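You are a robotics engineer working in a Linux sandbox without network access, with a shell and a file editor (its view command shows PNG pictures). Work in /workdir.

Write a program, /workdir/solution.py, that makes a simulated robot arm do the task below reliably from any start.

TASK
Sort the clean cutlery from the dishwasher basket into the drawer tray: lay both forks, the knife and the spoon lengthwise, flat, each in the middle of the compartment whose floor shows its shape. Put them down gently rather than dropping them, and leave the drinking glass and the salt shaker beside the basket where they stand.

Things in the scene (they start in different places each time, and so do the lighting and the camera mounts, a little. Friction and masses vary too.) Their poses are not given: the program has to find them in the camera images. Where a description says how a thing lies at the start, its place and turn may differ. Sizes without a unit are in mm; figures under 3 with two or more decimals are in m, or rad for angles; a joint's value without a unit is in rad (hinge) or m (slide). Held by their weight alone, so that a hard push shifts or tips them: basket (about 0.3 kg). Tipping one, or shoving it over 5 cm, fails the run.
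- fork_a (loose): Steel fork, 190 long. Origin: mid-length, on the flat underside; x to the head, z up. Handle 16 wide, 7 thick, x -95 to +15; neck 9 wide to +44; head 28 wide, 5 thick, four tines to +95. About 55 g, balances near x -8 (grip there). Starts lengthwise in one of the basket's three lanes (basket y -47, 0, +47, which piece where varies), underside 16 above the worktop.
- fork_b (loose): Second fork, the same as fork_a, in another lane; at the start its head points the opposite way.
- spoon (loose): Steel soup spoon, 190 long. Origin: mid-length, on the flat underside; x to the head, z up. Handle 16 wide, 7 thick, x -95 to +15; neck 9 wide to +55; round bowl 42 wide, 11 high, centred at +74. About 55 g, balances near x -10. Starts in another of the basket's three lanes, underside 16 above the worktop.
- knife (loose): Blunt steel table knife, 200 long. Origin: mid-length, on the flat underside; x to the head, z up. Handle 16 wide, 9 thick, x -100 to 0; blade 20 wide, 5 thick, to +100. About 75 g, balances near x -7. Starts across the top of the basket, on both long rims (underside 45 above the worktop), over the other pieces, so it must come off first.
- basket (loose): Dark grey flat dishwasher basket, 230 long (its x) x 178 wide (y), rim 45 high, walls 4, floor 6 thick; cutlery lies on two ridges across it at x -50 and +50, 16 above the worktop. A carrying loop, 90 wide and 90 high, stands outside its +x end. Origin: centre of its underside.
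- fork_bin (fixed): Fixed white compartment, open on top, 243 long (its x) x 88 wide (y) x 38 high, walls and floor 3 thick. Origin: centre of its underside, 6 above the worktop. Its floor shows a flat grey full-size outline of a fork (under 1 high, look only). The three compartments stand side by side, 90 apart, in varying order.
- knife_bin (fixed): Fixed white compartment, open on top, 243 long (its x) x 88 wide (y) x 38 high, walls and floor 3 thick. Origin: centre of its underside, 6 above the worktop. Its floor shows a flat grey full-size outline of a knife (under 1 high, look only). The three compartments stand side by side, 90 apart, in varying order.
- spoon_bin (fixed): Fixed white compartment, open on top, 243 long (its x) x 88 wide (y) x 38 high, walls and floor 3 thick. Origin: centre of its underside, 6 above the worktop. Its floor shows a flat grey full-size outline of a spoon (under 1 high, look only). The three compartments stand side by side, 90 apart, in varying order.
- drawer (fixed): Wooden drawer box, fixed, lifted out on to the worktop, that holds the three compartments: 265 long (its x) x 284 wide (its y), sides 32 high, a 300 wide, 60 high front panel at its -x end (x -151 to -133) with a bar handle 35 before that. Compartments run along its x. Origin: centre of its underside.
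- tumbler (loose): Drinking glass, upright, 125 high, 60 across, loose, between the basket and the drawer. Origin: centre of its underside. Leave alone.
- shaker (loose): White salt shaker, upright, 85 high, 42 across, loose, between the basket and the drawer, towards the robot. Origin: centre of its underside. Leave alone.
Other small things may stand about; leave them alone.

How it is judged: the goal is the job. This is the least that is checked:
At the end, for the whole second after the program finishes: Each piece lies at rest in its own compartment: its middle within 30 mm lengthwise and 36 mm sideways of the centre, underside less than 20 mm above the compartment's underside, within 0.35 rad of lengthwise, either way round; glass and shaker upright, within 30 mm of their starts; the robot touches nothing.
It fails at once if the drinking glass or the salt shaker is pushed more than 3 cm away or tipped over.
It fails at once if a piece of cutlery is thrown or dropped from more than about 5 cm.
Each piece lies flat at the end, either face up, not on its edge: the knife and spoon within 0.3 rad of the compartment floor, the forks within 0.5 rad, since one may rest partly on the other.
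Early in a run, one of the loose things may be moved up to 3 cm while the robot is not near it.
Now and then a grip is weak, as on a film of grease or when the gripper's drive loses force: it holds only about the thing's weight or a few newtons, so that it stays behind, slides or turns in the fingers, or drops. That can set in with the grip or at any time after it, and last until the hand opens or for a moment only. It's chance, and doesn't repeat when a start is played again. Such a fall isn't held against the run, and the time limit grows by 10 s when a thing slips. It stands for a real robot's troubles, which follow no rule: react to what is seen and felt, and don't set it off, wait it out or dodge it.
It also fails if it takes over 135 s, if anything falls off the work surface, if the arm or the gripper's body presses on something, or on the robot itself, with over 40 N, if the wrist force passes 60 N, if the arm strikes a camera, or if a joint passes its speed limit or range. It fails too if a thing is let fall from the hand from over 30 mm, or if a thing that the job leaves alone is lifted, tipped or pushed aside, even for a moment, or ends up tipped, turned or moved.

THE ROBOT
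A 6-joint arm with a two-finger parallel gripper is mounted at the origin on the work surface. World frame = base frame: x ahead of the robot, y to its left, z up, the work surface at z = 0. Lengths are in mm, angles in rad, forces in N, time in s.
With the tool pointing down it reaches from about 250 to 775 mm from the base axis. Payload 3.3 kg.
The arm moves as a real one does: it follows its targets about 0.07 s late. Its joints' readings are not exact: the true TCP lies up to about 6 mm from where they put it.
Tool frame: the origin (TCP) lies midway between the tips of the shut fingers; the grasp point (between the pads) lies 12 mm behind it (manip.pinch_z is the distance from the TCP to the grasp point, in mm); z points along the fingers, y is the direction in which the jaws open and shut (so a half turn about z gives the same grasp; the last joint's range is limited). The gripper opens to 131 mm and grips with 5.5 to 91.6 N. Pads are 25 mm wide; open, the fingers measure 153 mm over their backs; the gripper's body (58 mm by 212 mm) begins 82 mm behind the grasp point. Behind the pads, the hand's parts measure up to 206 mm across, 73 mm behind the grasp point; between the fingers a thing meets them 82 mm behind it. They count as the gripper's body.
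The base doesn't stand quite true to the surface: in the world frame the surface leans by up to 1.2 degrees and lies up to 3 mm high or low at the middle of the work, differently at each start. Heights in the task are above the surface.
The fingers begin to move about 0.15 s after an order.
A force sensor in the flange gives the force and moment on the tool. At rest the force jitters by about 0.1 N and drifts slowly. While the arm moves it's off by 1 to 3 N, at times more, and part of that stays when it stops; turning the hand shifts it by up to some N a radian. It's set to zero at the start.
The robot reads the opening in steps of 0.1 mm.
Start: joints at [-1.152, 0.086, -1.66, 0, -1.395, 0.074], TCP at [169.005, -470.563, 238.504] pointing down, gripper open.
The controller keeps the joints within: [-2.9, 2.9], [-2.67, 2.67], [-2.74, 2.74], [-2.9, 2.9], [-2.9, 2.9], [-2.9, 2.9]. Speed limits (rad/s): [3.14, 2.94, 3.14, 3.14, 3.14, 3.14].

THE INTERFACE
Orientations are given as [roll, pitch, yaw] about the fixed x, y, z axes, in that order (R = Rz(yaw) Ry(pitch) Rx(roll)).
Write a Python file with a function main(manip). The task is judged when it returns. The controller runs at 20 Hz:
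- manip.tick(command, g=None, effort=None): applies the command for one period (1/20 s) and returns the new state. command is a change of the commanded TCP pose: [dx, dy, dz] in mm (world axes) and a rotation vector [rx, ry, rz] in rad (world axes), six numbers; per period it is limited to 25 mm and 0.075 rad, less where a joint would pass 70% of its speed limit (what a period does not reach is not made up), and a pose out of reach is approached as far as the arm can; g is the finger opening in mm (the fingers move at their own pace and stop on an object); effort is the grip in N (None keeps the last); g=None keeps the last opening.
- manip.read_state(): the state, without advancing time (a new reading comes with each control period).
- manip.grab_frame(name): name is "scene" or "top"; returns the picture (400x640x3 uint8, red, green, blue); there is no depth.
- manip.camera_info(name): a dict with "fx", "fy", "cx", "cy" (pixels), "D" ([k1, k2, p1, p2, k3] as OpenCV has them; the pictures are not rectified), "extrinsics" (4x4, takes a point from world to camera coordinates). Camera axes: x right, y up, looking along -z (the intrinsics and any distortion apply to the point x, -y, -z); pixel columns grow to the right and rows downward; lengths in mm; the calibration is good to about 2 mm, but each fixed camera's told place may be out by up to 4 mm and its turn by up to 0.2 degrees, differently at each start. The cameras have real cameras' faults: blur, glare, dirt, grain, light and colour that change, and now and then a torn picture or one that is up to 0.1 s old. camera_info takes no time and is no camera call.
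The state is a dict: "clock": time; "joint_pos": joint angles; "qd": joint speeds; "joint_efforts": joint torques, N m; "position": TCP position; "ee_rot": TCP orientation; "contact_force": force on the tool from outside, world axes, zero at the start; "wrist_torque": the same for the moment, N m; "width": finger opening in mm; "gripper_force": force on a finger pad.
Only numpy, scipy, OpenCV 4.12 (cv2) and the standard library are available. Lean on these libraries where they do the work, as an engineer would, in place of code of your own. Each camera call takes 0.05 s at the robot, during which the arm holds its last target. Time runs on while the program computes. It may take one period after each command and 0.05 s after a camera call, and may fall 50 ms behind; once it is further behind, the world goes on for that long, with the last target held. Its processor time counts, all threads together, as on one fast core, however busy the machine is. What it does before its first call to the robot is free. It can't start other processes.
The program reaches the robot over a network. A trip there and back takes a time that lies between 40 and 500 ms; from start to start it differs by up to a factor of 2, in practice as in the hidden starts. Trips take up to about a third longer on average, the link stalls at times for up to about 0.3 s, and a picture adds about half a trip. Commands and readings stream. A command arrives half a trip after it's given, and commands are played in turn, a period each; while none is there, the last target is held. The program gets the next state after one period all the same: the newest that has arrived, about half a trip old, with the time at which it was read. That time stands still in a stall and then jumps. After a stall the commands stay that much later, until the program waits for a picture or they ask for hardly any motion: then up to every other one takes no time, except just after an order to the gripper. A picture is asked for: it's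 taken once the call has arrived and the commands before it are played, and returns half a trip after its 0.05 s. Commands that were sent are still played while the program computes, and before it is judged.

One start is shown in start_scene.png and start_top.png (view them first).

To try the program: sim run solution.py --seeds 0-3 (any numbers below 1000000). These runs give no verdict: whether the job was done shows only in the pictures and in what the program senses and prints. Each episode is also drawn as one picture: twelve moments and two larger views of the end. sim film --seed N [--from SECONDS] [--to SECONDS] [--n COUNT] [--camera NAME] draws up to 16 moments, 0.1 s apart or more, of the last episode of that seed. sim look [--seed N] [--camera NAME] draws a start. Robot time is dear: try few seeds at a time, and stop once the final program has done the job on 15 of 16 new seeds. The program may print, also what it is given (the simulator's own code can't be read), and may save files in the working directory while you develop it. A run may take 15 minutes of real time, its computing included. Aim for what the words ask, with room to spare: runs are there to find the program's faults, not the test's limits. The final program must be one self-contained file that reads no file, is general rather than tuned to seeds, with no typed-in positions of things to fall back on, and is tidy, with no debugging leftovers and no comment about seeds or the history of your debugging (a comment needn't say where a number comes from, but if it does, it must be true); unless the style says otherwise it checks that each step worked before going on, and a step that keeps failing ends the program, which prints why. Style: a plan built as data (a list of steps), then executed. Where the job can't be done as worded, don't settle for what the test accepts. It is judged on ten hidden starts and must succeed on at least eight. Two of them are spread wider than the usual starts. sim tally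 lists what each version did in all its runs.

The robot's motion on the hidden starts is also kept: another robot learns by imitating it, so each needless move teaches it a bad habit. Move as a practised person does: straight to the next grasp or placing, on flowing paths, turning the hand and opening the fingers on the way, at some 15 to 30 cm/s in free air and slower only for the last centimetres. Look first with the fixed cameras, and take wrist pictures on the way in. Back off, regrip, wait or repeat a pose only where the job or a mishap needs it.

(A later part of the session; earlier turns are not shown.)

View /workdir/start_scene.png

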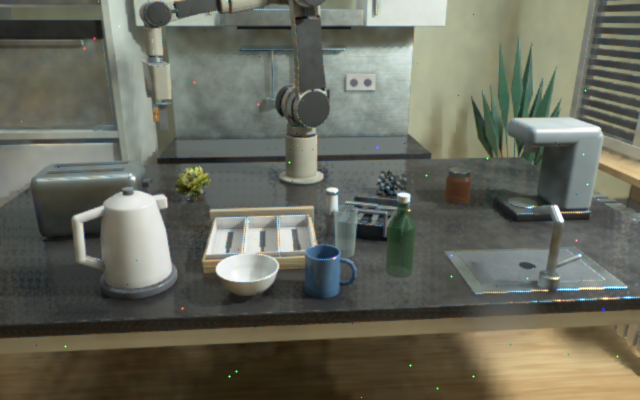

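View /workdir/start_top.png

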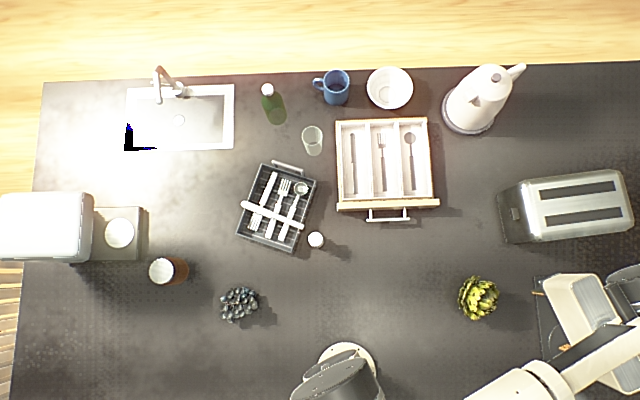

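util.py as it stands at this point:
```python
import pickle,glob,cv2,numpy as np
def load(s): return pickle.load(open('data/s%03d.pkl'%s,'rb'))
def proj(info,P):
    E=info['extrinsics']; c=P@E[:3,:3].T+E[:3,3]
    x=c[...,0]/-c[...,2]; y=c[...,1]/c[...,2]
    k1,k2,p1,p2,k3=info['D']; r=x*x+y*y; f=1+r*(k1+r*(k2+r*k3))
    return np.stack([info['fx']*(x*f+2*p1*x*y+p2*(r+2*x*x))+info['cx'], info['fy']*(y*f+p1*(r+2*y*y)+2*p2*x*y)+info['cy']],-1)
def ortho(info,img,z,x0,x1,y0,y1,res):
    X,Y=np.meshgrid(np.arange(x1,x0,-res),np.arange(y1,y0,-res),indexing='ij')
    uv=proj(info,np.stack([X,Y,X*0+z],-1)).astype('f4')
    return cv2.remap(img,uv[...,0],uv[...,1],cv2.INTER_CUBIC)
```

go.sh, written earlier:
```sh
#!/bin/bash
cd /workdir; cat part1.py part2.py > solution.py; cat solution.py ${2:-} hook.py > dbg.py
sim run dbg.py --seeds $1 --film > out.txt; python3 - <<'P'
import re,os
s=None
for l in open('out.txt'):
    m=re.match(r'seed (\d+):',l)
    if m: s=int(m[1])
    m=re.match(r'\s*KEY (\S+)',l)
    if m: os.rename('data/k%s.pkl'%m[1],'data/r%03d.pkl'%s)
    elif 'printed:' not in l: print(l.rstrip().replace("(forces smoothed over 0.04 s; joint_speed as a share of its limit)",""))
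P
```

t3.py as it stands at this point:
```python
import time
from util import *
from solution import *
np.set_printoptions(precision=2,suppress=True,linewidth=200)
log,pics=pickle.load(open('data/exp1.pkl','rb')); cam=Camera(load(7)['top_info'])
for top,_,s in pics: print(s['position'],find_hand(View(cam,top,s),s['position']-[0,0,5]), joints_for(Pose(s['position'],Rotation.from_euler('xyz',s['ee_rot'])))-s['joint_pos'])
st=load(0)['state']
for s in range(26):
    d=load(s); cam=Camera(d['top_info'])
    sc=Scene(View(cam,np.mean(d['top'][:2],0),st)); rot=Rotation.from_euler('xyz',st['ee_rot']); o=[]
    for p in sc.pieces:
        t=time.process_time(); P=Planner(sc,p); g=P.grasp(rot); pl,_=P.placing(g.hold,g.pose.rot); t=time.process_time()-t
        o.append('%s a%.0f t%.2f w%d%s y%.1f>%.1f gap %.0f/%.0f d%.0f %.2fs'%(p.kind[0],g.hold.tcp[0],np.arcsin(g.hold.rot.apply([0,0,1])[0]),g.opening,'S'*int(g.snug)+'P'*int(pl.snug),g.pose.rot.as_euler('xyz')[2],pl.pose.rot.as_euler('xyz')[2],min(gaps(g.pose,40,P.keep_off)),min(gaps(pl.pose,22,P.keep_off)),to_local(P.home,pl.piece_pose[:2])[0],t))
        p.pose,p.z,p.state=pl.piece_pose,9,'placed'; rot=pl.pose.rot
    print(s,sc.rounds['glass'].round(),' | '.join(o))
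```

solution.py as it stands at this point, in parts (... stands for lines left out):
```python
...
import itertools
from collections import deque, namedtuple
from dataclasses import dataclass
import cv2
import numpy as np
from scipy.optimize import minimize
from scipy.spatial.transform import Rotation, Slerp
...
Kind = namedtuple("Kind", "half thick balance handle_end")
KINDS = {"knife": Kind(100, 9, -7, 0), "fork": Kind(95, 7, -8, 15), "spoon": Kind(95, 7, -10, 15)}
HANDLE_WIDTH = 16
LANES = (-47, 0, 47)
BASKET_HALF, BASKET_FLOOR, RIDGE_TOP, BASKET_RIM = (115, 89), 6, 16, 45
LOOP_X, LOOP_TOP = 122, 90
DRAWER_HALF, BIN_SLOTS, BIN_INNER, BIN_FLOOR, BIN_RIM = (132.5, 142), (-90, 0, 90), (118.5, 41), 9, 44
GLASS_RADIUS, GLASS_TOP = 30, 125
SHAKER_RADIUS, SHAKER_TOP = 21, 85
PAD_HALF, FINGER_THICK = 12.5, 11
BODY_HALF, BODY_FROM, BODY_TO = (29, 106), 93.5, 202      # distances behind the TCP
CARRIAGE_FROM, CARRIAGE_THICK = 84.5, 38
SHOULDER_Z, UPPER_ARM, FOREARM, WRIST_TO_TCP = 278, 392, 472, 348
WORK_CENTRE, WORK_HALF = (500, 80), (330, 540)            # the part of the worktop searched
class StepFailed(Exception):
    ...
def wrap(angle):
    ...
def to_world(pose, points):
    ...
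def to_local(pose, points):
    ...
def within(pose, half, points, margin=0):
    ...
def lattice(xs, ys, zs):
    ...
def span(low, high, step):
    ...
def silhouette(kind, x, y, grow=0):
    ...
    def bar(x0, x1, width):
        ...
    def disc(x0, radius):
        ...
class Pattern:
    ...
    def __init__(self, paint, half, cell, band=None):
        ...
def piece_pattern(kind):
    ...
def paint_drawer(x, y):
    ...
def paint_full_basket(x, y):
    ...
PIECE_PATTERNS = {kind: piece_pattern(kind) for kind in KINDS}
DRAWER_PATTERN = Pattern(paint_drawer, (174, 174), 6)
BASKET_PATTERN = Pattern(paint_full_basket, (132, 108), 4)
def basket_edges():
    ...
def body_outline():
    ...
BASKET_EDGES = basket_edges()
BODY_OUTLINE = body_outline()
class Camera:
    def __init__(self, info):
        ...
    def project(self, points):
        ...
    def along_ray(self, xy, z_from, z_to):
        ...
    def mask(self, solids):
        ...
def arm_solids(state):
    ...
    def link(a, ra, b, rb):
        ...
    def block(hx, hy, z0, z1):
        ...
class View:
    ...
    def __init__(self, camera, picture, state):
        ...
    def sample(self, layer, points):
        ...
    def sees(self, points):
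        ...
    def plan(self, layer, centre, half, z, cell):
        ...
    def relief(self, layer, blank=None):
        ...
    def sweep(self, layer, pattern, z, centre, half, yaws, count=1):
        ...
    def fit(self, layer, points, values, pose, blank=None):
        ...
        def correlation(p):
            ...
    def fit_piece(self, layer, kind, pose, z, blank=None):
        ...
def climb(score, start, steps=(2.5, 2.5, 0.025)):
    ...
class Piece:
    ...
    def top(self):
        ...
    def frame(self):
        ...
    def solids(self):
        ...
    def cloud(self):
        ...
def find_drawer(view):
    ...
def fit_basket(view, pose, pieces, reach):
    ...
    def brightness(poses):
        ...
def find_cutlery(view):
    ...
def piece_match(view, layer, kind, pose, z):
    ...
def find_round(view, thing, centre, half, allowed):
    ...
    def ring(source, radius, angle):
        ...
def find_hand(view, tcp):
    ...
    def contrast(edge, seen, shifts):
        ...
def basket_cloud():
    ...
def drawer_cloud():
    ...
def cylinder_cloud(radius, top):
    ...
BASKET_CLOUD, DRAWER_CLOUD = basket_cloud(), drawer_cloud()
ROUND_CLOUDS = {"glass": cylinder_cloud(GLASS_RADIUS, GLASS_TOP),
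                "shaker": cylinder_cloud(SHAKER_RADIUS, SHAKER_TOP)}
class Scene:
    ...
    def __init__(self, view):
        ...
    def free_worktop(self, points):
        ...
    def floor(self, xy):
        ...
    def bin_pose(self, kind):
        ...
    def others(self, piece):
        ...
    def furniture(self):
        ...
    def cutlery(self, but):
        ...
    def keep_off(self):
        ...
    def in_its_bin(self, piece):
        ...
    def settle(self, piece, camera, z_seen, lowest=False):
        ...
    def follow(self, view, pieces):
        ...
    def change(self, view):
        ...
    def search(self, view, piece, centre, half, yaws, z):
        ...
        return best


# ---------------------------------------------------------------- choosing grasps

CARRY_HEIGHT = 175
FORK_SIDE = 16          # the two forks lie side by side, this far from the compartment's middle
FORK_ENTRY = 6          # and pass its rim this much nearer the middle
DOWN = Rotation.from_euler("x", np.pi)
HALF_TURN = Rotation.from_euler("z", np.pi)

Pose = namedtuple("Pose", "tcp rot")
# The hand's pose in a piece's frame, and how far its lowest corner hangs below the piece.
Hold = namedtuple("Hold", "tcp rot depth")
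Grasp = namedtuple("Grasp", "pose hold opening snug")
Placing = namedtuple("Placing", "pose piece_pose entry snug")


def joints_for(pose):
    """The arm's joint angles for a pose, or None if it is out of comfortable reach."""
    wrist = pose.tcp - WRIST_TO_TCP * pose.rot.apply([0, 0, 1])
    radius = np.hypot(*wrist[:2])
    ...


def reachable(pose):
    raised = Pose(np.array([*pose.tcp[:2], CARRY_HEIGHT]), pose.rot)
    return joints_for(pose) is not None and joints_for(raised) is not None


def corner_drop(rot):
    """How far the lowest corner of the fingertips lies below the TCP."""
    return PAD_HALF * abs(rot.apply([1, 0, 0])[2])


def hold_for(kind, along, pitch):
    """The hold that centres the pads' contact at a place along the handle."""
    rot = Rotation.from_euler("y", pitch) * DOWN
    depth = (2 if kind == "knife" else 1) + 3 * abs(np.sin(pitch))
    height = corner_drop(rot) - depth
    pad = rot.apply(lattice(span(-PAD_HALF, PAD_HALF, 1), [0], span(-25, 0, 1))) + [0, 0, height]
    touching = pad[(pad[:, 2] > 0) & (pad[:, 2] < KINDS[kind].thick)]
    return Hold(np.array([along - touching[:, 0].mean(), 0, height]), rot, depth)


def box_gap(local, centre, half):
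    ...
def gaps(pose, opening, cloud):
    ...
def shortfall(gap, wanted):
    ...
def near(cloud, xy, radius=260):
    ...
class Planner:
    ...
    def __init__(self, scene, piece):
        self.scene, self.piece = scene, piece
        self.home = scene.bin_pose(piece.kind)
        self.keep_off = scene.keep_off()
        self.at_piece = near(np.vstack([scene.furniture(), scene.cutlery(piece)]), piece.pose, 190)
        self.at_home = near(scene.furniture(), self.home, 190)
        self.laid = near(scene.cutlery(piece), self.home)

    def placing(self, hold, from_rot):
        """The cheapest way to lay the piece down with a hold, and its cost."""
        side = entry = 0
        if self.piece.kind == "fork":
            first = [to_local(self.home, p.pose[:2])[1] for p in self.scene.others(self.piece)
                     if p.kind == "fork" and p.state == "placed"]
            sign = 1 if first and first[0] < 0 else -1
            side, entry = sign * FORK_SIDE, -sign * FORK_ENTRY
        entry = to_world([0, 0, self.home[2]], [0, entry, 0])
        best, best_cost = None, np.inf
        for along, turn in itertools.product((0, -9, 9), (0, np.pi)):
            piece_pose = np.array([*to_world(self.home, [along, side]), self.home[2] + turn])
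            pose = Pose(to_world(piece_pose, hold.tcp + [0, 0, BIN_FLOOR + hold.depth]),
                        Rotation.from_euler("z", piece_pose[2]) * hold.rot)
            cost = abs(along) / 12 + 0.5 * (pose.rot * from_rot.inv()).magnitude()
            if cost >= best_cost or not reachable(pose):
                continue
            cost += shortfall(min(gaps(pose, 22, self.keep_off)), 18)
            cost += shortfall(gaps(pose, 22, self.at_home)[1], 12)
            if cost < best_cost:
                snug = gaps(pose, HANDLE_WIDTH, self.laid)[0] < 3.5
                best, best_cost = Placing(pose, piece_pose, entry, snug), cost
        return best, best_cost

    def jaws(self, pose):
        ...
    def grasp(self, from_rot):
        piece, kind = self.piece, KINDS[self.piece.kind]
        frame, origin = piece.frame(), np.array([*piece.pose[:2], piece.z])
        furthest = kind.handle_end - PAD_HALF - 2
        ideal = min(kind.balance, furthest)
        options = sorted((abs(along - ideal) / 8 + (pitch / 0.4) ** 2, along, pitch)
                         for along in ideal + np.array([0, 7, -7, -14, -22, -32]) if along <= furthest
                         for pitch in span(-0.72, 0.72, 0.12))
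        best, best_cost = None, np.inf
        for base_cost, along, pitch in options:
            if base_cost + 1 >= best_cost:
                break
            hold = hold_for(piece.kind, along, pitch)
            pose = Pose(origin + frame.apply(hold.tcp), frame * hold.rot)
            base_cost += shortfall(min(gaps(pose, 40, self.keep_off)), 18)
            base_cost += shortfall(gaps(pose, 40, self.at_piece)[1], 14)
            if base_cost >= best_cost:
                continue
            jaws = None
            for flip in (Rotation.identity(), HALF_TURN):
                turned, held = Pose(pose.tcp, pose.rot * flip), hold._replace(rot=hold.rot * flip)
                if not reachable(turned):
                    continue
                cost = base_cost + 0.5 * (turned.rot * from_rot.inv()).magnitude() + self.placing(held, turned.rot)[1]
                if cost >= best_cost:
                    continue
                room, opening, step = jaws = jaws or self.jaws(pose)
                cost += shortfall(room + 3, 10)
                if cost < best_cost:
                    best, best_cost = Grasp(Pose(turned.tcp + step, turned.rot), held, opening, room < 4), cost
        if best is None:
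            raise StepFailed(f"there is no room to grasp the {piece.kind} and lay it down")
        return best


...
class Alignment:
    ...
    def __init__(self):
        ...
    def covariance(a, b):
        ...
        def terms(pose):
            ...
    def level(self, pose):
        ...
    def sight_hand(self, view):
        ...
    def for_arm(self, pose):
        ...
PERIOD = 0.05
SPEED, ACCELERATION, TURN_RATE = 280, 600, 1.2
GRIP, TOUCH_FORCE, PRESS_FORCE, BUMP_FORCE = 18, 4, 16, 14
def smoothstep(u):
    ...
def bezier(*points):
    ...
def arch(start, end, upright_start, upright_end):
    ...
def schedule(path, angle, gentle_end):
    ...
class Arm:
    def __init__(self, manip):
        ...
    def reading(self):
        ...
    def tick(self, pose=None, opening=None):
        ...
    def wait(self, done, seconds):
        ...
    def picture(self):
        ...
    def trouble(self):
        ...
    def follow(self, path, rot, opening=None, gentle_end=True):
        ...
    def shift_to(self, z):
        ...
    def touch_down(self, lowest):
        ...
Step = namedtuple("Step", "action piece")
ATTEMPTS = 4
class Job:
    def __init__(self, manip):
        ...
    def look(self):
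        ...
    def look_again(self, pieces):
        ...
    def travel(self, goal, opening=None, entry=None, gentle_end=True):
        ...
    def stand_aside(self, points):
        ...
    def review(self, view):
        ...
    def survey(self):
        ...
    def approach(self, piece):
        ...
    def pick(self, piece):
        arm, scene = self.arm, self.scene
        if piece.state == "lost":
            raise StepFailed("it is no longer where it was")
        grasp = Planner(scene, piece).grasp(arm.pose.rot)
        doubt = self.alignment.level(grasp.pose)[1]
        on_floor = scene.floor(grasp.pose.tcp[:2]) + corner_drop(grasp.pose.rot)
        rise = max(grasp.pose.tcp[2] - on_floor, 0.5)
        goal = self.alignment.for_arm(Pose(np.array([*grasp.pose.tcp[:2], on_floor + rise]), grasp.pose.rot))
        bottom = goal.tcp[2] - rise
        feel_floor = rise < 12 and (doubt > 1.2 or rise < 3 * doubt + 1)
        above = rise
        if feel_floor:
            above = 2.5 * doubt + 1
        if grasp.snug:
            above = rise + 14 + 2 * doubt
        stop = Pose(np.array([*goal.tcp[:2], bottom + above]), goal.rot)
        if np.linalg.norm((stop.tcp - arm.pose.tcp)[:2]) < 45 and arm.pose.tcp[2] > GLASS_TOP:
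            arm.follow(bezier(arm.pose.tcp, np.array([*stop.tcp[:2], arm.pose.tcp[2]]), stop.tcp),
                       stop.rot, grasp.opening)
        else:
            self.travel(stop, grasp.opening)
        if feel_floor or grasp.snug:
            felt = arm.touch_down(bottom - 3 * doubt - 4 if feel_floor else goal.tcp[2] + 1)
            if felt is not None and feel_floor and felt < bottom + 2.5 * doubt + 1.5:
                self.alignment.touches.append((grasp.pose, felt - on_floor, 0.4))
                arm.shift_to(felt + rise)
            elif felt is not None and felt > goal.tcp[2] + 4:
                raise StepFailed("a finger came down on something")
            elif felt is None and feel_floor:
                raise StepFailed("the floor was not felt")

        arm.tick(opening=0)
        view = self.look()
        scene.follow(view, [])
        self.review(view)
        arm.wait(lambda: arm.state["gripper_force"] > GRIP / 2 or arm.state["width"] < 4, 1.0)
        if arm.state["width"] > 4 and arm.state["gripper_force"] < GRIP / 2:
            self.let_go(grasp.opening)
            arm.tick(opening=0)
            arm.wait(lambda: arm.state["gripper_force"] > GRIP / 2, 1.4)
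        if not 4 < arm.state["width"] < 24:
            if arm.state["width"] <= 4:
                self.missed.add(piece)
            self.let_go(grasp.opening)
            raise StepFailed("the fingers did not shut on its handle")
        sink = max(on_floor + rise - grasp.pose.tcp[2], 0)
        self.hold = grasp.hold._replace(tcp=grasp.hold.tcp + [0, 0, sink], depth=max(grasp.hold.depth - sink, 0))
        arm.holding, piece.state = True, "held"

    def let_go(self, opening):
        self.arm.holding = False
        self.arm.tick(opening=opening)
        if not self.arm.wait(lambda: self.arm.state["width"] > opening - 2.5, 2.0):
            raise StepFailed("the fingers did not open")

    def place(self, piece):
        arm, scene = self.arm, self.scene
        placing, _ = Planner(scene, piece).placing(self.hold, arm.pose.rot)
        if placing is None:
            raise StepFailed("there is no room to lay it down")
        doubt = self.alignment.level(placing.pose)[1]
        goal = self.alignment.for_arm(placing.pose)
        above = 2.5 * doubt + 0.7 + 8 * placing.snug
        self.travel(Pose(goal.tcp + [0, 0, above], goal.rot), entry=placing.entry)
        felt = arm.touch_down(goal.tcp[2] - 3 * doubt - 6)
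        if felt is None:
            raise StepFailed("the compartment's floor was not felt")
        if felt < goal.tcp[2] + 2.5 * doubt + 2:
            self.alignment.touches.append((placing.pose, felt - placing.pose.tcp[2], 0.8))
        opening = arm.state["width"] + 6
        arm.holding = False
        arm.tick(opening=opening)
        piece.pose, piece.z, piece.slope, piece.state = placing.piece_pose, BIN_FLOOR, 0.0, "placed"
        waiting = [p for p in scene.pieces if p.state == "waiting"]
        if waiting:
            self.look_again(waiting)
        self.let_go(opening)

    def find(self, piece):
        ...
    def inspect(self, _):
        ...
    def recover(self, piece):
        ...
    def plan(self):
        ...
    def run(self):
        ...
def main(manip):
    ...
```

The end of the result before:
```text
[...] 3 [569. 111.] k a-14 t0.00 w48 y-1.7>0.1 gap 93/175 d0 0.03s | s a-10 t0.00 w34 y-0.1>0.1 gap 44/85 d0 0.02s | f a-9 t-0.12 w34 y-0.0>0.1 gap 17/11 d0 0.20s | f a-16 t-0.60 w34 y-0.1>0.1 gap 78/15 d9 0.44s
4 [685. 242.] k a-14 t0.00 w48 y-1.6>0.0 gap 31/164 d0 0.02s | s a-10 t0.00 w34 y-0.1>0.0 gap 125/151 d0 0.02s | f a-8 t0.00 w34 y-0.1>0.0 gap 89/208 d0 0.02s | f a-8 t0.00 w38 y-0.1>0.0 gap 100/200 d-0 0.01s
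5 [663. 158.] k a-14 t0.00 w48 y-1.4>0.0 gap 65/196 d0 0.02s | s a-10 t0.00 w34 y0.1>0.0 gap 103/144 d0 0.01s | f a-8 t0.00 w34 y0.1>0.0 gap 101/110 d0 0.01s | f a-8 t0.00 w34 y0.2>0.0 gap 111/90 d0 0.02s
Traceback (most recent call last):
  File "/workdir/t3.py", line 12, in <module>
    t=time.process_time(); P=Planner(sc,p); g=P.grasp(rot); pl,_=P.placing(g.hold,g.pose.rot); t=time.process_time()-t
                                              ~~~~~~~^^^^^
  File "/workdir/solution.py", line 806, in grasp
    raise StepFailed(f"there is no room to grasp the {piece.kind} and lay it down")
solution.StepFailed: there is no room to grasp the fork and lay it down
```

```bash
cd /workdir; python3 - <<'E'
s=open('part2.py').read()
def rep(a,b):
    global s
    assert s.count(a)==1,(s.count(a),a); s=s.replace(a,b)
rep('''def corner_drop(rot):
    """How far the lowest corner of the fingertips lies below the TCP."""
    return PAD_HALF * abs(rot.apply([1, 0, 0])[2])
''','''def corner_drop(rot, opening=HANDLE_WIDTH):
    """How far the lowest corner of the fingertips lies below the TCP."""
    return np.abs(rot.as_matrix()[2, :2]) @ [PAD_HALF, opening / 2 + FINGER_THICK]
''')
rep('''Hold = namedtuple("Hold", "tcp rot depth")''','''Hold = namedtuple("Hold", "tcp rot")''')
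rep('''# The hand's pose in a piece's frame, and how far its lowest corner hangs below the piece.
Hold = namedtuple("Hold", "tcp rot")
Grasp = namedtuple("Grasp", "pose hold opening snug")
''','''Grasp = namedtuple("Grasp", "pose hold opening snug")      # hold: the hand's pose in the piece's frame
''')
rep('''    return Hold(np.array([along - touching[:, 0].mean(), 0, height]), rot, depth)''','''    return Pose(np.array([along - touching[:, 0].mean(), 0, height]), rot)


def leaning(hold, lean, origin, frame):
    """The hand's pose for a hold on a piece, leant sideways about the handle."""
    turn, axis = Rotation.from_euler("x", lean), np.array([0, 0, 3.5])
    return Pose(origin + frame.apply(axis + turn.apply(hold.tcp - axis)), frame * turn * hold.rot)''')
a=s.index('    def placing(self'); b=s.index('    def jaws(')
s=s[:a]+'''    def sides(self):
        """The sideways places in the compartment that the piece may take, each with a cost."""
        if self.piece.kind != "fork":
            return [(0, 0), (1.5, -7), (1.5, 7)]
        for first in self.scene.others(self.piece):
            if first.kind == "fork" and first.state == "placed":
                taken = to_local(self.home, first.pose[:2])[1]
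                return [(0, -np.sign(taken) * np.clip(2 * FORK_SIDE - abs(taken), FORK_SIDE, FORK_SIDE + 2))]
        return [(0, -FORK_SIDE), (1.5, 3 - FORK_SIDE)]

    def placing(self, hold, from_rot, limit=np.inf):
        """The cheapest way under a limit to lay the piece down with a hold, and its cost."""
        options = []
        for turn in (0, np.pi):
            frame = Rotation.from_euler("z", self.home[2] + turn)
            if reachable(leaning(hold, 0, np.array([*self.home[:2], BIN_FLOOR]), frame)):
                turning = 0.5 * (frame * hold.rot * from_rot.inv()).magnitude()
                options += [(turning + cost + abs(along) / 12 + (lean / 0.17) ** 2, along, side, lean, turn, frame)
                            for cost, side in self.sides() for along in (0, -9, 9) for lean in LEANS]
        best, best_cost = None, limit
        for cost, along, side, lean, turn, frame in sorted(options, key=lambda o: o[0]):
            if cost >= best_cost:
                break
            xy = to_world(self.home, [along, side])
            pose = leaning(hold, lean, np.array([*xy, 0]), frame)
            pose.tcp[2] = BIN_FLOOR + corner_drop(pose.rot)
            cost += shortfall(min(gaps(pose, 22, self.keep_off)), 18)
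            if cost < best_cost:
                fingers, body = gaps(pose, HANDLE_WIDTH, self.at_home)
                cost += shortfall(fingers, 5) + shortfall(body, 12)
            if cost < best_cost and reachable(pose):
                entry = to_world([0, 0, self.home[2]], [0, -np.sign(side) * max(abs(side) - ENTRY_SIDE, 0), 0])
                snug = gaps(pose, HANDLE_WIDTH, self.laid)[0] < 3.5
                best, best_cost = Placing(pose, np.array([*xy, self.home[2] + turn]), entry, snug), cost
        return best, best_cost

'''+s[b:]
rep('''FORK_ENTRY = 6          # and pass its rim this much nearer the middle''','''ENTRY_SIDE = 10         # the fingers pass the compartment's rim no further from its middle than this
LEANS = span(-0.27, 0.27, 0.09)''')
a=s.index('        best, best_cost = None, np.inf\n        for base_cost, along, pitch'); b=s.index('        if best is None:\n            raise StepFailed(f"there is no room to grasp')
s=s[:a]+'''        best, best_cost = None, 60
        for hold_cost, along, pitch in options:
            if hold_cost >= best_cost:
                break
            hold = hold_for(piece.kind, along, pitch)
            pose, pose_cost = None, best_cost
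            for lean in sorted(LEANS, key=abs):
                cost = hold_cost + (lean / 0.17) ** 2
                if cost < pose_cost:
                    leant = leaning(hold, lean, origin, frame)
                    cost += shortfall(min(gaps(leant, 40, self.keep_off)), 18)
                    cost += shortfall(gaps(leant, 40, self.at_piece)[1], 14) if cost < pose_cost else 0
                    if cost < pose_cost:
                        pose, pose_cost = leant, cost
            if pose is None:
                continue
            for flip in (Rotation.identity(), HALF_TURN):
                turned, held = Pose(pose.tcp, pose.rot * flip), Pose(hold.tcp, hold.rot * flip)
                if not reachable(turned):
                    continue
                cost = pose_cost + 0.5 * (turned.rot * from_rot.inv()).magnitude()
                placing, placing_cost = self.placing(held, turned.rot, best_cost - cost)
                if placing is None:
                    continue
                room, opening, step = self.jaws(pose)
                cost += placing_cost + shortfall(room + 3, 10)
                if cost < best_cost:
                    best, best_cost = Grasp(Pose(turned.tcp + step, turned.rot), held, opening, room < 4), cost
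'''+s[b:]
rep('''scene.floor(grasp.pose.tcp[:2]) + corner_drop(grasp.pose.rot)''','''scene.floor(grasp.pose.tcp[:2]) + corner_drop(grasp.pose.rot, grasp.opening)''')
rep('''        sink = max(on_floor + rise - grasp.pose.tcp[2], 0)
        self.hold = grasp.hold._replace(tcp=grasp.hold.tcp + [0, 0, sink], depth=max(grasp.hold.depth - sink, 0))
        arm.holding, piece.state = True, "held"''','''        self.hold, arm.holding, piece.state = grasp.hold, True, "held"''')
rep('''        arm.holding = False
        arm.tick(opening=opening)
        piece.pose''','''        arm.holding = False
        ease = corner_drop(goal.rot, opening) - corner_drop(goal.rot)
        arm.tick(Pose(arm.pose.tcp + [0, 0, ease], goal.rot), opening)
        piece.pose''')
rep('''self.keep_off = scene.keep_off()''','''self.keep_off = scene.keep_off()''')
open('part2.py','w').write(s)
E
sed -i "s/t%.2f w%d/t%.2f lean %.2f\/%.2f w%d/; s/\[0\]),g.opening/[0]),g.pose.rot.as_matrix()[2,1],pl.pose.rot.as_matrix()[2,1],g.opening/; s/^for top,_,s in pics.*//" t3.py
sed -i "s/y%.1f>%.1f //; s/g.pose.rot.as_euler('xyz')\[2\],pl.pose.rot.as_euler('xyz')\[2\],//" t3.py
cat part1.py part2.py > solution.py; OMP_NUM_THREADS=1 python3 t3.py | sed 's/t-\?0.00 //g; s/lean -\?0.00\/-\?0.00 //g'
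```

```text
0 [593. 142.] k a-14 w48 gap 144/181 d0 0.04s | s a-10 w34 gap 94/18 d0 0.01s | f a-8 w34 gap 133/108 d0 0.01s | f a-8 w34 gap 158/76 d-0 0.02s
1 [546. 120.] k a-14 w48 gap 107/59 d0 0.03s | s a-10 w34 gap 144/116 d0 0.02s | f a-8 w34 gap 50/219 d-0 0.02s | f a-8 w38 gap 98/192 d0 0.02s
2 [574.  94.] k a-14 w48 gap 78/157 d0 0.04s | s a-10 w34 gap 78/66 d0 0.01s | f a-4 t0.36 lean 0.09/-0.00 w34 gap 20/15 d0 0.21s | f a-16 t-0.60 w38 gap 20/21 d9 0.31s
3 [569. 111.] k a-14 w48 gap 93/175 d0 0.04s | s a-10 w34 gap 44/85 d0 0.01s | f a-9 t-0.12 lean -0.00/-0.09 w34 gap 17/16 d0 0.14s | f a-16 t-0.60 lean 0.00/-0.09 w34 gap 78/17 d9 0.48s
4 [685. 242.] k a-14 w48 gap 31/164 d0 0.04s | s a-10 w34 gap 125/151 d0 0.01s | f a-8 w34 gap 89/208 d0 0.01s | f a-8 w38 gap 100/200 d-0 0.02s
5 [663. 158.] k a-14 w48 gap 65/196 d0 0.03s | s a-10 w34 gap 103/144 d0 0.01s | f a-8 w34 gap 101/110 d0 0.01s | f a-8 w34 gap 111/90 d0 0.02s
6 [577. 109.] k a-14 w48 gap 93/71 d0 0.03s | s a-10 w34 gap 93/156 d0 0.01s | f a-6 t0.24 lean 0.27/-0.00 w30 gap 24/19 d0 0.14s | f a-14 t-0.48 w38 gap 39/17 d-0 0.10s
7 [563. 148.] k a-14 w48 gap 181/25 d0 0.03s | s a-10 w34 gap 116/105 d0 0.01s | f a-8 w34 gap 70/204 d0 0.02s | f a-8 w34 gap 164/175 d-0 0.01s
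8 [496.  82.] k a-14 w48 gap 208/182 d0 0.03s | s a-10 w34 gap 218/92 d0 0.02s | f a-8 w34 gap 142/59 d0 0.02s | f a-8 w38 gap 176/38 d-0 0.02s
9 [439.  53.] k a-14 w48 gap 70/97 d0 0.05s | s a-10 lean 0.09/0.00 w34 gap 18/188 d0 0.02s | f a-10 t-0.24 w34 gap 22/142 d0 0.04s | f a-8 w34 gap 60/118 d-0 0.03s
10 [705. -10.] k a-14 w48 gap 112/103 d0 0.05s | s a-10 w34 gap 118/38 d0 0.02s | f a-8 w34 gap 86/175 d0 0.02s | f a-8 w38 gap 86/157 d-0 0.02s
11 [519.  60.] k a-14 w48 gap 83/207 d0 0.04s | s a-8 t0.24 w34 gap 20/131 d0 0.06s | f a-8 w34 gap 23/47 d0 0.05s | f a-8 w34 gap 70/38 d-0 0.02s
12 [524.  69.] k a-11 t0.36 lean -0.00/-0.27 w48 gap 175/17 d9 0.60s | s a-10 w34 gap 193/65 d0 0.02s | f a-8 w34 gap 129/171 d0 0.01s | f a-8 w38 gap 181/139 d-0 0.02s
13 [712.  53.] k a-14 w48 gap 56/105 d0 0.04s | s a-10 w34 gap 30/85 d0 0.02s | f a-8 w34 gap 23/205 d-0 0.02s | f a-8 w34 gap 67/169 d0 0.02s
14 [721. 156.] k a-14 w48 gap 59/206 d0 0.04s | s a-10 w34 gap 159/112 d0 0.02s | f a-8 w34 gap 141/150 d0 0.01s | f a-8 w38 gap 137/140 d-0 0.02s
15 [683. 134.] k a-14 w48 gap 47/65 d0 0.04s | s a-10 w34 gap 28/192 d0 0.01s | f a-8 w34 gap 48/135 d-0 0.01s | f a-8 w34 gap 97/122 d0 0.02s
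16 [630. 112.] k a-14 w48 gap 94/97 d0 0.03s | s a-10 w34 gap 134/189 d0 0.01s | f a-8 w34 gap 120/59 d0 0.01s | f a-8 w38 gap 111/34 d-0 0.01s
17 [609. 101.] k a-14 w48 gap 81/92 d0 0.05s | s a-10 w34 gap 19/17 d0 0.02s | f a-8 w38 gap 30/195 d-0 0.02s | f a-8 w34 gap 86/162 d0 0.02s
18 [678. 182.] k a-14 w48 gap 75/138 d0 0.04s | s a-10 w34 gap 31/72 d0 0.02s | f a-8 w38 gap 63/243 d-0 0.02s | f a-8 w34 gap 105/212 d0 0.01s
19 [650.  78.] k a-14 w48 gap 84/113 d0 0.04s | s a-10 w34 gap 112/146 d0 0.02s | f a-8 w34 gap 101/79 d-0 0.02s | f a-8 w38 gap 119/87 d0 0.01s
20 [588. 125.] k a-14 w48 gap 113/59 d0 0.04s | s a-10 w34 gap 99/149 d0 0.01s | f a-8 w34 gap 24/255 d0 0.02s | f a-8 w38 gap 54/223 d-0 0.01s
21 [620. 132.] k a-14 w48 gap 116/102 d0 0.04s | s a-10 w34 gap 70/283 d0 0.02s | f a-8 w34 gap 24/208 d-0 0.01s | f a-8 w34 gap 115/177 d0 0.01s
22 [615.  50.] k a-14 w48 gap 85/136 d0 0.04s | s a-4 t0.48 lean 0.09/0.00 w34 gap 16/242 d0 0.09s | f a-8 w34 gap 28/79 d0 0.01s | f a-8 w34 gap 74/44 d-0 0.02s
23 [720. -18.] k a-14 w48 gap 141/131 d0 0.05s | s a-10 w34 gap 64/73 d0 0.02s | f a-8 w38 gap 103/152 d-0 0.02s | f a-8 w34 gap 122/168 d0 0.02s
24 [544. 128.] k a-14 w48 gap 141/48 d0 0.04s | s a-10 w34 gap 101/184 d0 0.01s | f a-8 w34 gap 71/113 d0 0.01s | f a-8 w34 gap 132/92 d-0 0.02s
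25 [524. 129.] k a-14 w48 gap 131/241 d0 0.04s | s a-10 w34 gap 122/73 d0 0.02s | f a-8 w34 gap 32/171 d0 0.02s | f a-8 w38 gap 79/135 d-0 0.02s
```

```bash
cd /workdir; ./go.sh 0-1; ls pics
```

```text
seed 0: ran (71.16 s, 1.26 s of it while the program computed)
  peaks : {'wrist_N': 15.86, 'joint_speed': 0.56}
      1.3 grasp knife tcp [486.4 363.7  43. ] along -14 tilt 0.00 open 48 snug 0
      5.7 moved 4.6
      6.6 grasp knife tcp [486.  359.2  43. ] along -14 tilt 0.00 open 48 snug 0
     19.8   touch 7.5 in 7.4s w 15.9
     20.8 grasp spoon tcp [477.4 333.8  15. ] along -10 tilt 0.00 open 34 snug 0
    pick spoon: the hand bumped into something; trying again
     24.7 found spoon [487.9 331.4] yaw 6.11 z 16 slope 0.00 waiting
     24.7 grasp spoon tcp [478.  333.1  15. ] along -10 tilt 0.00 open 34 snug 0
     31.3   touch 9.8 in 3.6s w 34.0
     38.6   touch 9.5 in 3.1s w 15.9
     39.5 grasp fork tcp [478.1 381.4  15. ] along -8 tilt 0.00 open 34 snug 0
    pick fork: the hand bumped into something; trying again
     43.1 found fork [487.4 380.2] yaw 6.18 z 16 slope 0.00 waiting
     43.1 grasp fork tcp [479.4 381.   15. ] along -8 tilt 0.00 open 34 snug 0
     52.6   touch 8.4 in 2.6s w 15.7
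     53.5 grasp fork tcp [505.  423.4  15. ] along -8 tilt 0.00 open 38 snug 0
    pick fork: the hand bumped into something; trying again
     57.0 found fork [497.4 425.1] yaw 2.99 z 16 slope 0.00 waiting
     57.0 grasp fork tcp [505.3 423.9  15. ] along -8 tilt 0.00 open 34 snug 0
     66.8   touch 8.7 in 2.2s w 15.7
    All four pieces are in the drawer.
    levels -182:-1.5 333:3.8 -3:0.5 -109:-0.6 -76:-0.3
    hand 364:[8.5 5.4] 364:[8.5 5. ] 354:[9.  5.1] -187:[ 6.2 -0.8] -173:[ 5.4 -0.9] 328:[6.5 4.8] 2:[ 5.5 -9.4] 376:[7.  6.4] -112:[ 6.7 -0.1] -108:[ 5.3 -0.4] 419:[7.3 7. ] -217:[ 5.3 -1. ]
seed 1: ran (24.33 s, 2.97 s of it while the program computed)
  peaks : {'wrist_N': 3.01, 'joint_speed': 0.28}
      1.4 grasp knife tcp [450.  314.4  43. ] along -14 tilt 0.00 open 48 snug 0
      5.7 grasp knife tcp [450.  314.4  43. ] along -14 tilt 0.00 open 48 snug 0
    place knife: it slipped from the fingers; trying again
     13.0 moved 3.0
     15.3 moved 2.9
    find knife: it is nowhere in sight; trying again
    find knife: it is nowhere in sight; trying again
    Stopped: find knife: it is nowhere in sight
    levels
    hand 314:[0.3 8.2] 306:[ 6.5 -0.7] 345:[-0.   7.8] 178:[0.2 6.2] -45:[0.3 4.7] -45:[0.4 4.7] -45:[0.3 4.5] -45:[0.2 4.6] -45:[0.2 4.6]
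seed 0 drawn, picture: /workdir/pics/film_29_0.png
seed 1 drawn, picture: /workdir/pics/film_29_1.png
2 run
film_19_7.png
film_29_0.png
film_29_1.png
look_1.png
part_0_7.png
```

View /workdir/pics/film_29_0.png

```bash
cd /workdir; cat > show.py <<'E'
import sys
from util import *
s=int(sys.argv[1]); L=pickle.load(open('data/r%03d.pkl'%s,'rb'))
idx=[int(a) for a in sys.argv[2:]] or range(1,len(L['pics']))
ims=[]
for i in list(idx)[:12]:
    p=L['pics'][i]; im=cv2.resize(p['im'][90:310,140:460],None,fx=2,fy=2,interpolation=cv2.INTER_CUBIC)
    cv2.putText(im,'%d t=%.1f'%(i,p['state']['clock']),(5,20),0,.7,(255,0,0),2); ims.append(im)
while len(ims)%3: ims.append(ims[0]*0)
cv2.imwrite('v.png',np.vstack([np.hstack(ims[i:i+3]) for i in range(0,len(ims),3)])[...,::-1])
E
cat > lg.py <<'E'
import sys
from util import *
np.set_printoptions(precision=2,suppress=True,linewidth=200)
L=pickle.load(open('data/r%03d.pkl'%int(sys.argv[1]),'rb')); a,b=map(float,sys.argv[2:4]); st=int(sys.argv[4]) if len(sys.argv)>4 else 1
for s in L['log'][::st]:
    if a<=s['clock']<=b: print('%.2f'%s['clock'],s['position'],s['cmd'][:3],s['contact_force'],s['wrist_torque'],s['g'] and round(s['g']),'%.1f %.1f'%(s['width'],s['gripper_force']))
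E
python3 show.py 1; python3 lg.py 0 20 22.5 2; echo; python3 lg.py 1 7 11 2
```

View /workdir/v.png

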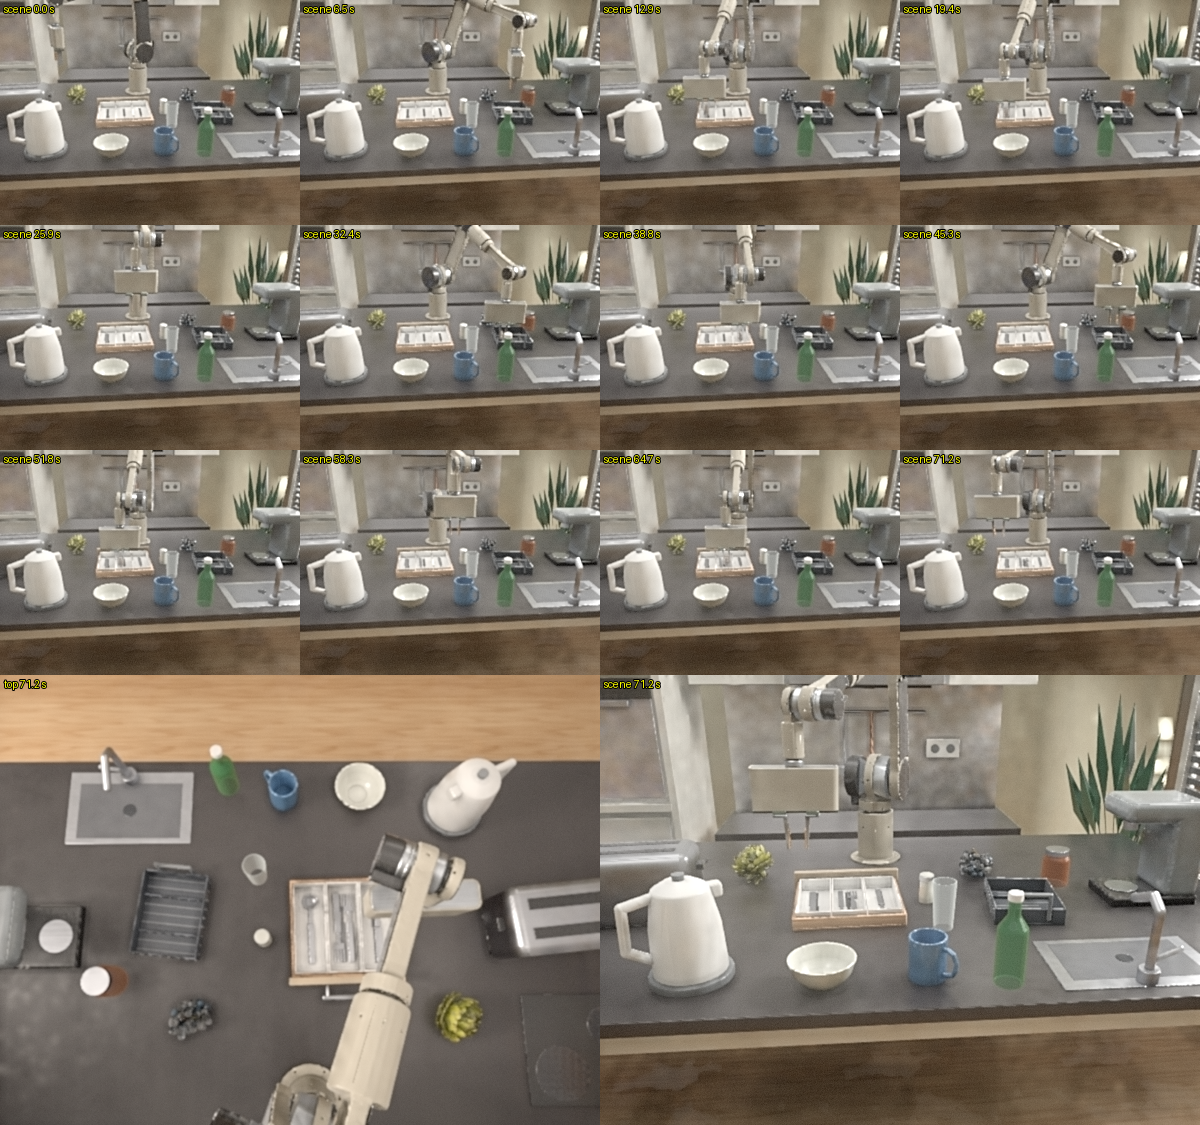

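```text
20.85 [ 455.64 -188.37    7.26] [0.   0.   1.21] [ -7.91 -11.49   9.55] [-1.7   0.28  0.08] None 21.8 4.7
20.95 [ 455.64 -188.36    7.26] [0.   0.   3.51] [ -7.72 -11.21   9.56] [-1.68  0.28  0.08] None 21.8 4.7
21.04 [ 455.64 -188.37    7.26] [0.   0.   6.41] [ -7.86 -11.43   9.51] [-1.7   0.28  0.1 ] None 21.8 4.7
21.13 [ 455.64 -188.36    7.26] [0.   0.   9.37] [ -7.77 -11.37   9.24] [-1.7   0.28  0.09] None 21.8 4.7
21.20 [ 455.64 -188.36    7.26] [ 0.   0.  12.3] [ -7.81 -11.23   9.45] [-1.68  0.27  0.08] None 21.8 4.7
21.30 [ 455.6  -188.24    7.43] [ 0.03  1.29 13.78] [-7.24 -4.14 -0.09] [-0.27  0.18  0.07] None 21.8 0.4
21.38 [ 453.36 -187.51    9.88] [ 0.11  4.24 13.17] [-7.99 -3.85 -0.8 ] [-0.13  0.26  0.07] None 21.9 0.0
21.56 [ 453.31 -187.12   28.86] [ 0.    0.   -0.91] [-8.1  -3.68 -2.54] [-0.17  0.24  0.06] None 21.9 0.0
21.62 [ 453.03 -186.96   40.23] [ 0.    0.   -4.08] [-8.05 -3.61 -1.63] [-0.14  0.3   0.07] None 21.9 0.0
21.70 [ 453.3  -187.05   57.19] [ 0.    0.   -6.46] [-8.62 -4.08 -1.2 ] [-0.13  0.29  0.07] None 21.9 0.0
21.80 [ 453.89 -186.62   84.43] [ 0.    0.   -8.04] [-8.12 -4.24 -0.31] [-0.2   0.3   0.06] None 21.9 0.0
21.93 [ 455.17 -178.96  121.26] [ 0.    0.   -8.83] [-8.42 -3.78  2.12] [-0.15  0.33  0.06] None 21.9 0.0
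22.02 [ 458.05 -174.09  134.73] [ 0.    0.   -8.83] [-6.33 -3.21  3.88] [-0.11  0.12  0.08] None 21.9 0.0
22.15 [ 458.26 -173.76  127.31] [ 0.    0.   -8.04] [-7.92 -3.56  1.18] [-0.13  0.26  0.06] None 21.9 0.0
22.15 [ 458.26 -173.76  127.31] [ 0.    0.   -6.46] [-7.92 -3.56  1.18] [-0.13  0.26  0.06] None 21.9 0.0
22.33 [ 455.9  -172.81   96.7 ] [ 0.    0.   -4.08] [-7.63 -3.2   0.41] [-0.13  0.3   0.05] None 21.9 0.0
22.38 [ 455.71 -172.75   87.87] [ 0.    0.   -0.91] [-8.12 -3.17  0.07] [-0.12  0.28  0.06] None 21.9 0.0

7.06 [449.84 306.42  50.73] [0. 0. 0.] [ 0.9   0.47 -0.14] [-0.03  0.01  0.02] None 48.0 0.0
7.82 [449.86 306.04  43.55] [0.   0.   1.21] [0.43 0.56 0.57] [-0.03 -0.01  0.01] None 15.9 17.9
7.92 [449.86 306.04  43.55] [0.   0.   3.48] [0.31 0.48 1.01] [-0.04 -0.    0.02] None 15.9 7.7
8.03 [449.86 306.04  43.56] [0.   0.   6.37] [0.28 0.61 0.93] [-0.03  0.01  0.01] None 16.0 5.8
8.10 [449.86 306.04  43.56] [ 0.09 -0.14  9.3 ] [0.46 0.42 1.12] [-0.04  0.01  0.02] None 16.0 5.8
8.20 [449.86 306.04  43.56] [ 0.95 -1.56 12.07] [0.58 0.59 0.96] [-0.04  0.01  0.01] None 16.0 5.8
8.30 [449.72 305.93  43.62] [ 2.69 -4.39 12.73] [ 1.21  1.29 -0.14] [ 0.05 -0.08  0.01] None 16.0 5.8
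8.41 [446.48 303.38  48.84] [ 4.27 -6.98  9.67] [ 0.44  0.39 -2.42] [-0.06  0.06  0.02] None 15.9 5.8
8.50 [446.92 303.71  62.94] [ 5.89 -9.61  6.78] [ 0.94  0.64 -1.28] [-0.01  0.01  0.01] None 3.3 0.0
8.60 [448.71 304.11  84.35] [ 4.92 -8.03  2.84] [ 0.09  2.22 -1.38] [0.03 0.01 0.02] None 0.5 0.0
8.72 [452.47 298.79 115.93] [ 3.05 -4.97  0.97] [ 0.13  1.56 -0.72] [0.06 0.07 0.01] None 0.5 0.0
8.81 [458.44 290.83 136.72] [ 1.02 -1.66  0.32] [0.64 1.24 0.77] [0.06 0.04 0.02] None 0.5 0.0
8.93 [471.12 271.49 159.39] [-1.42  1.07  0.21] [-0.31  1.44 -0.02] [0.02 0.03 0.  ] 38 0.5 0.0
9.02 [479.82 258.05 167.42] [-3.99  3.    0.16] [ 1.6  -1.03  0.89] [-0.14 -0.09  0.  ] 38 0.5 0.0
9.12 [486.11 246.29 170.49] [-6.36  4.79  0.12] [0.44 0.71 0.13] [-0.04  0.01  0.03] 38 0.5 0.0
9.20 [491.64 236.91 172.91] [-8.72  6.56  0.08] [1.71 0.67 0.62] [-0.09 -0.03  0.02] 38 0.5 0.0
9.32 [494.94 231.54 174.44] [-10.94   8.24   0.04] [ 0.38  1.64 -0.17] [-0.02  0.04  0.02] 38 0.5 0.0
9.42 [494.04 232.91 174.95] [-11.11   8.36   0.  ] [ 2.04  0.63 -0.33] [-0.09 -0.09  0.02] 38 3.1 0.0
9.47 [491.5  235.5  175.46] [-11.01   8.29   0.  ] [2.54 0.54 0.01] [-0.07 -0.11  0.01] 38 11.5 0.0
9.61 [473.76 247.27 175.43] [-8.86  6.67  0.  ] [1.52 0.68 0.15] [-0.06 -0.06  0.03] 38 35.5 0.0
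9.71 [455.58 259.53 175.57] [-6.5   4.89  0.  ] [1.86 0.73 0.42] [-0.06 -0.02  0.03] 38 37.6 0.0
9.81 [434.69 275.41 175.88] [-4.12  3.1   0.  ] [2.1  0.31 0.88] [-0.02 -0.01  0.03] 38 38.0 0.0
9.90 [414.06 290.84 176.11] [-1.45  1.09  0.  ] [ 1.    0.77 -0.07] [-0.01  0.02  0.04] 38 38.0 0.0
10.00 [391.98 307.44 176.28] [0. 0. 0.] [ 1.55  1.65 -0.18] [0.01 0.03 0.04] None 38.0 0.0
10.10 [372.8  321.85 176.4 ] [0. 0. 0.] [ 1.26  1.47 -0.15] [0.03 0.07 0.02] None 38.0 0.0
10.96 [345.13 344.89 175.57] [ 1.2  -1.21  0.  ] [1.7  1.33 0.17] [-0.02 -0.    0.03] 38 38.0 0.0
```

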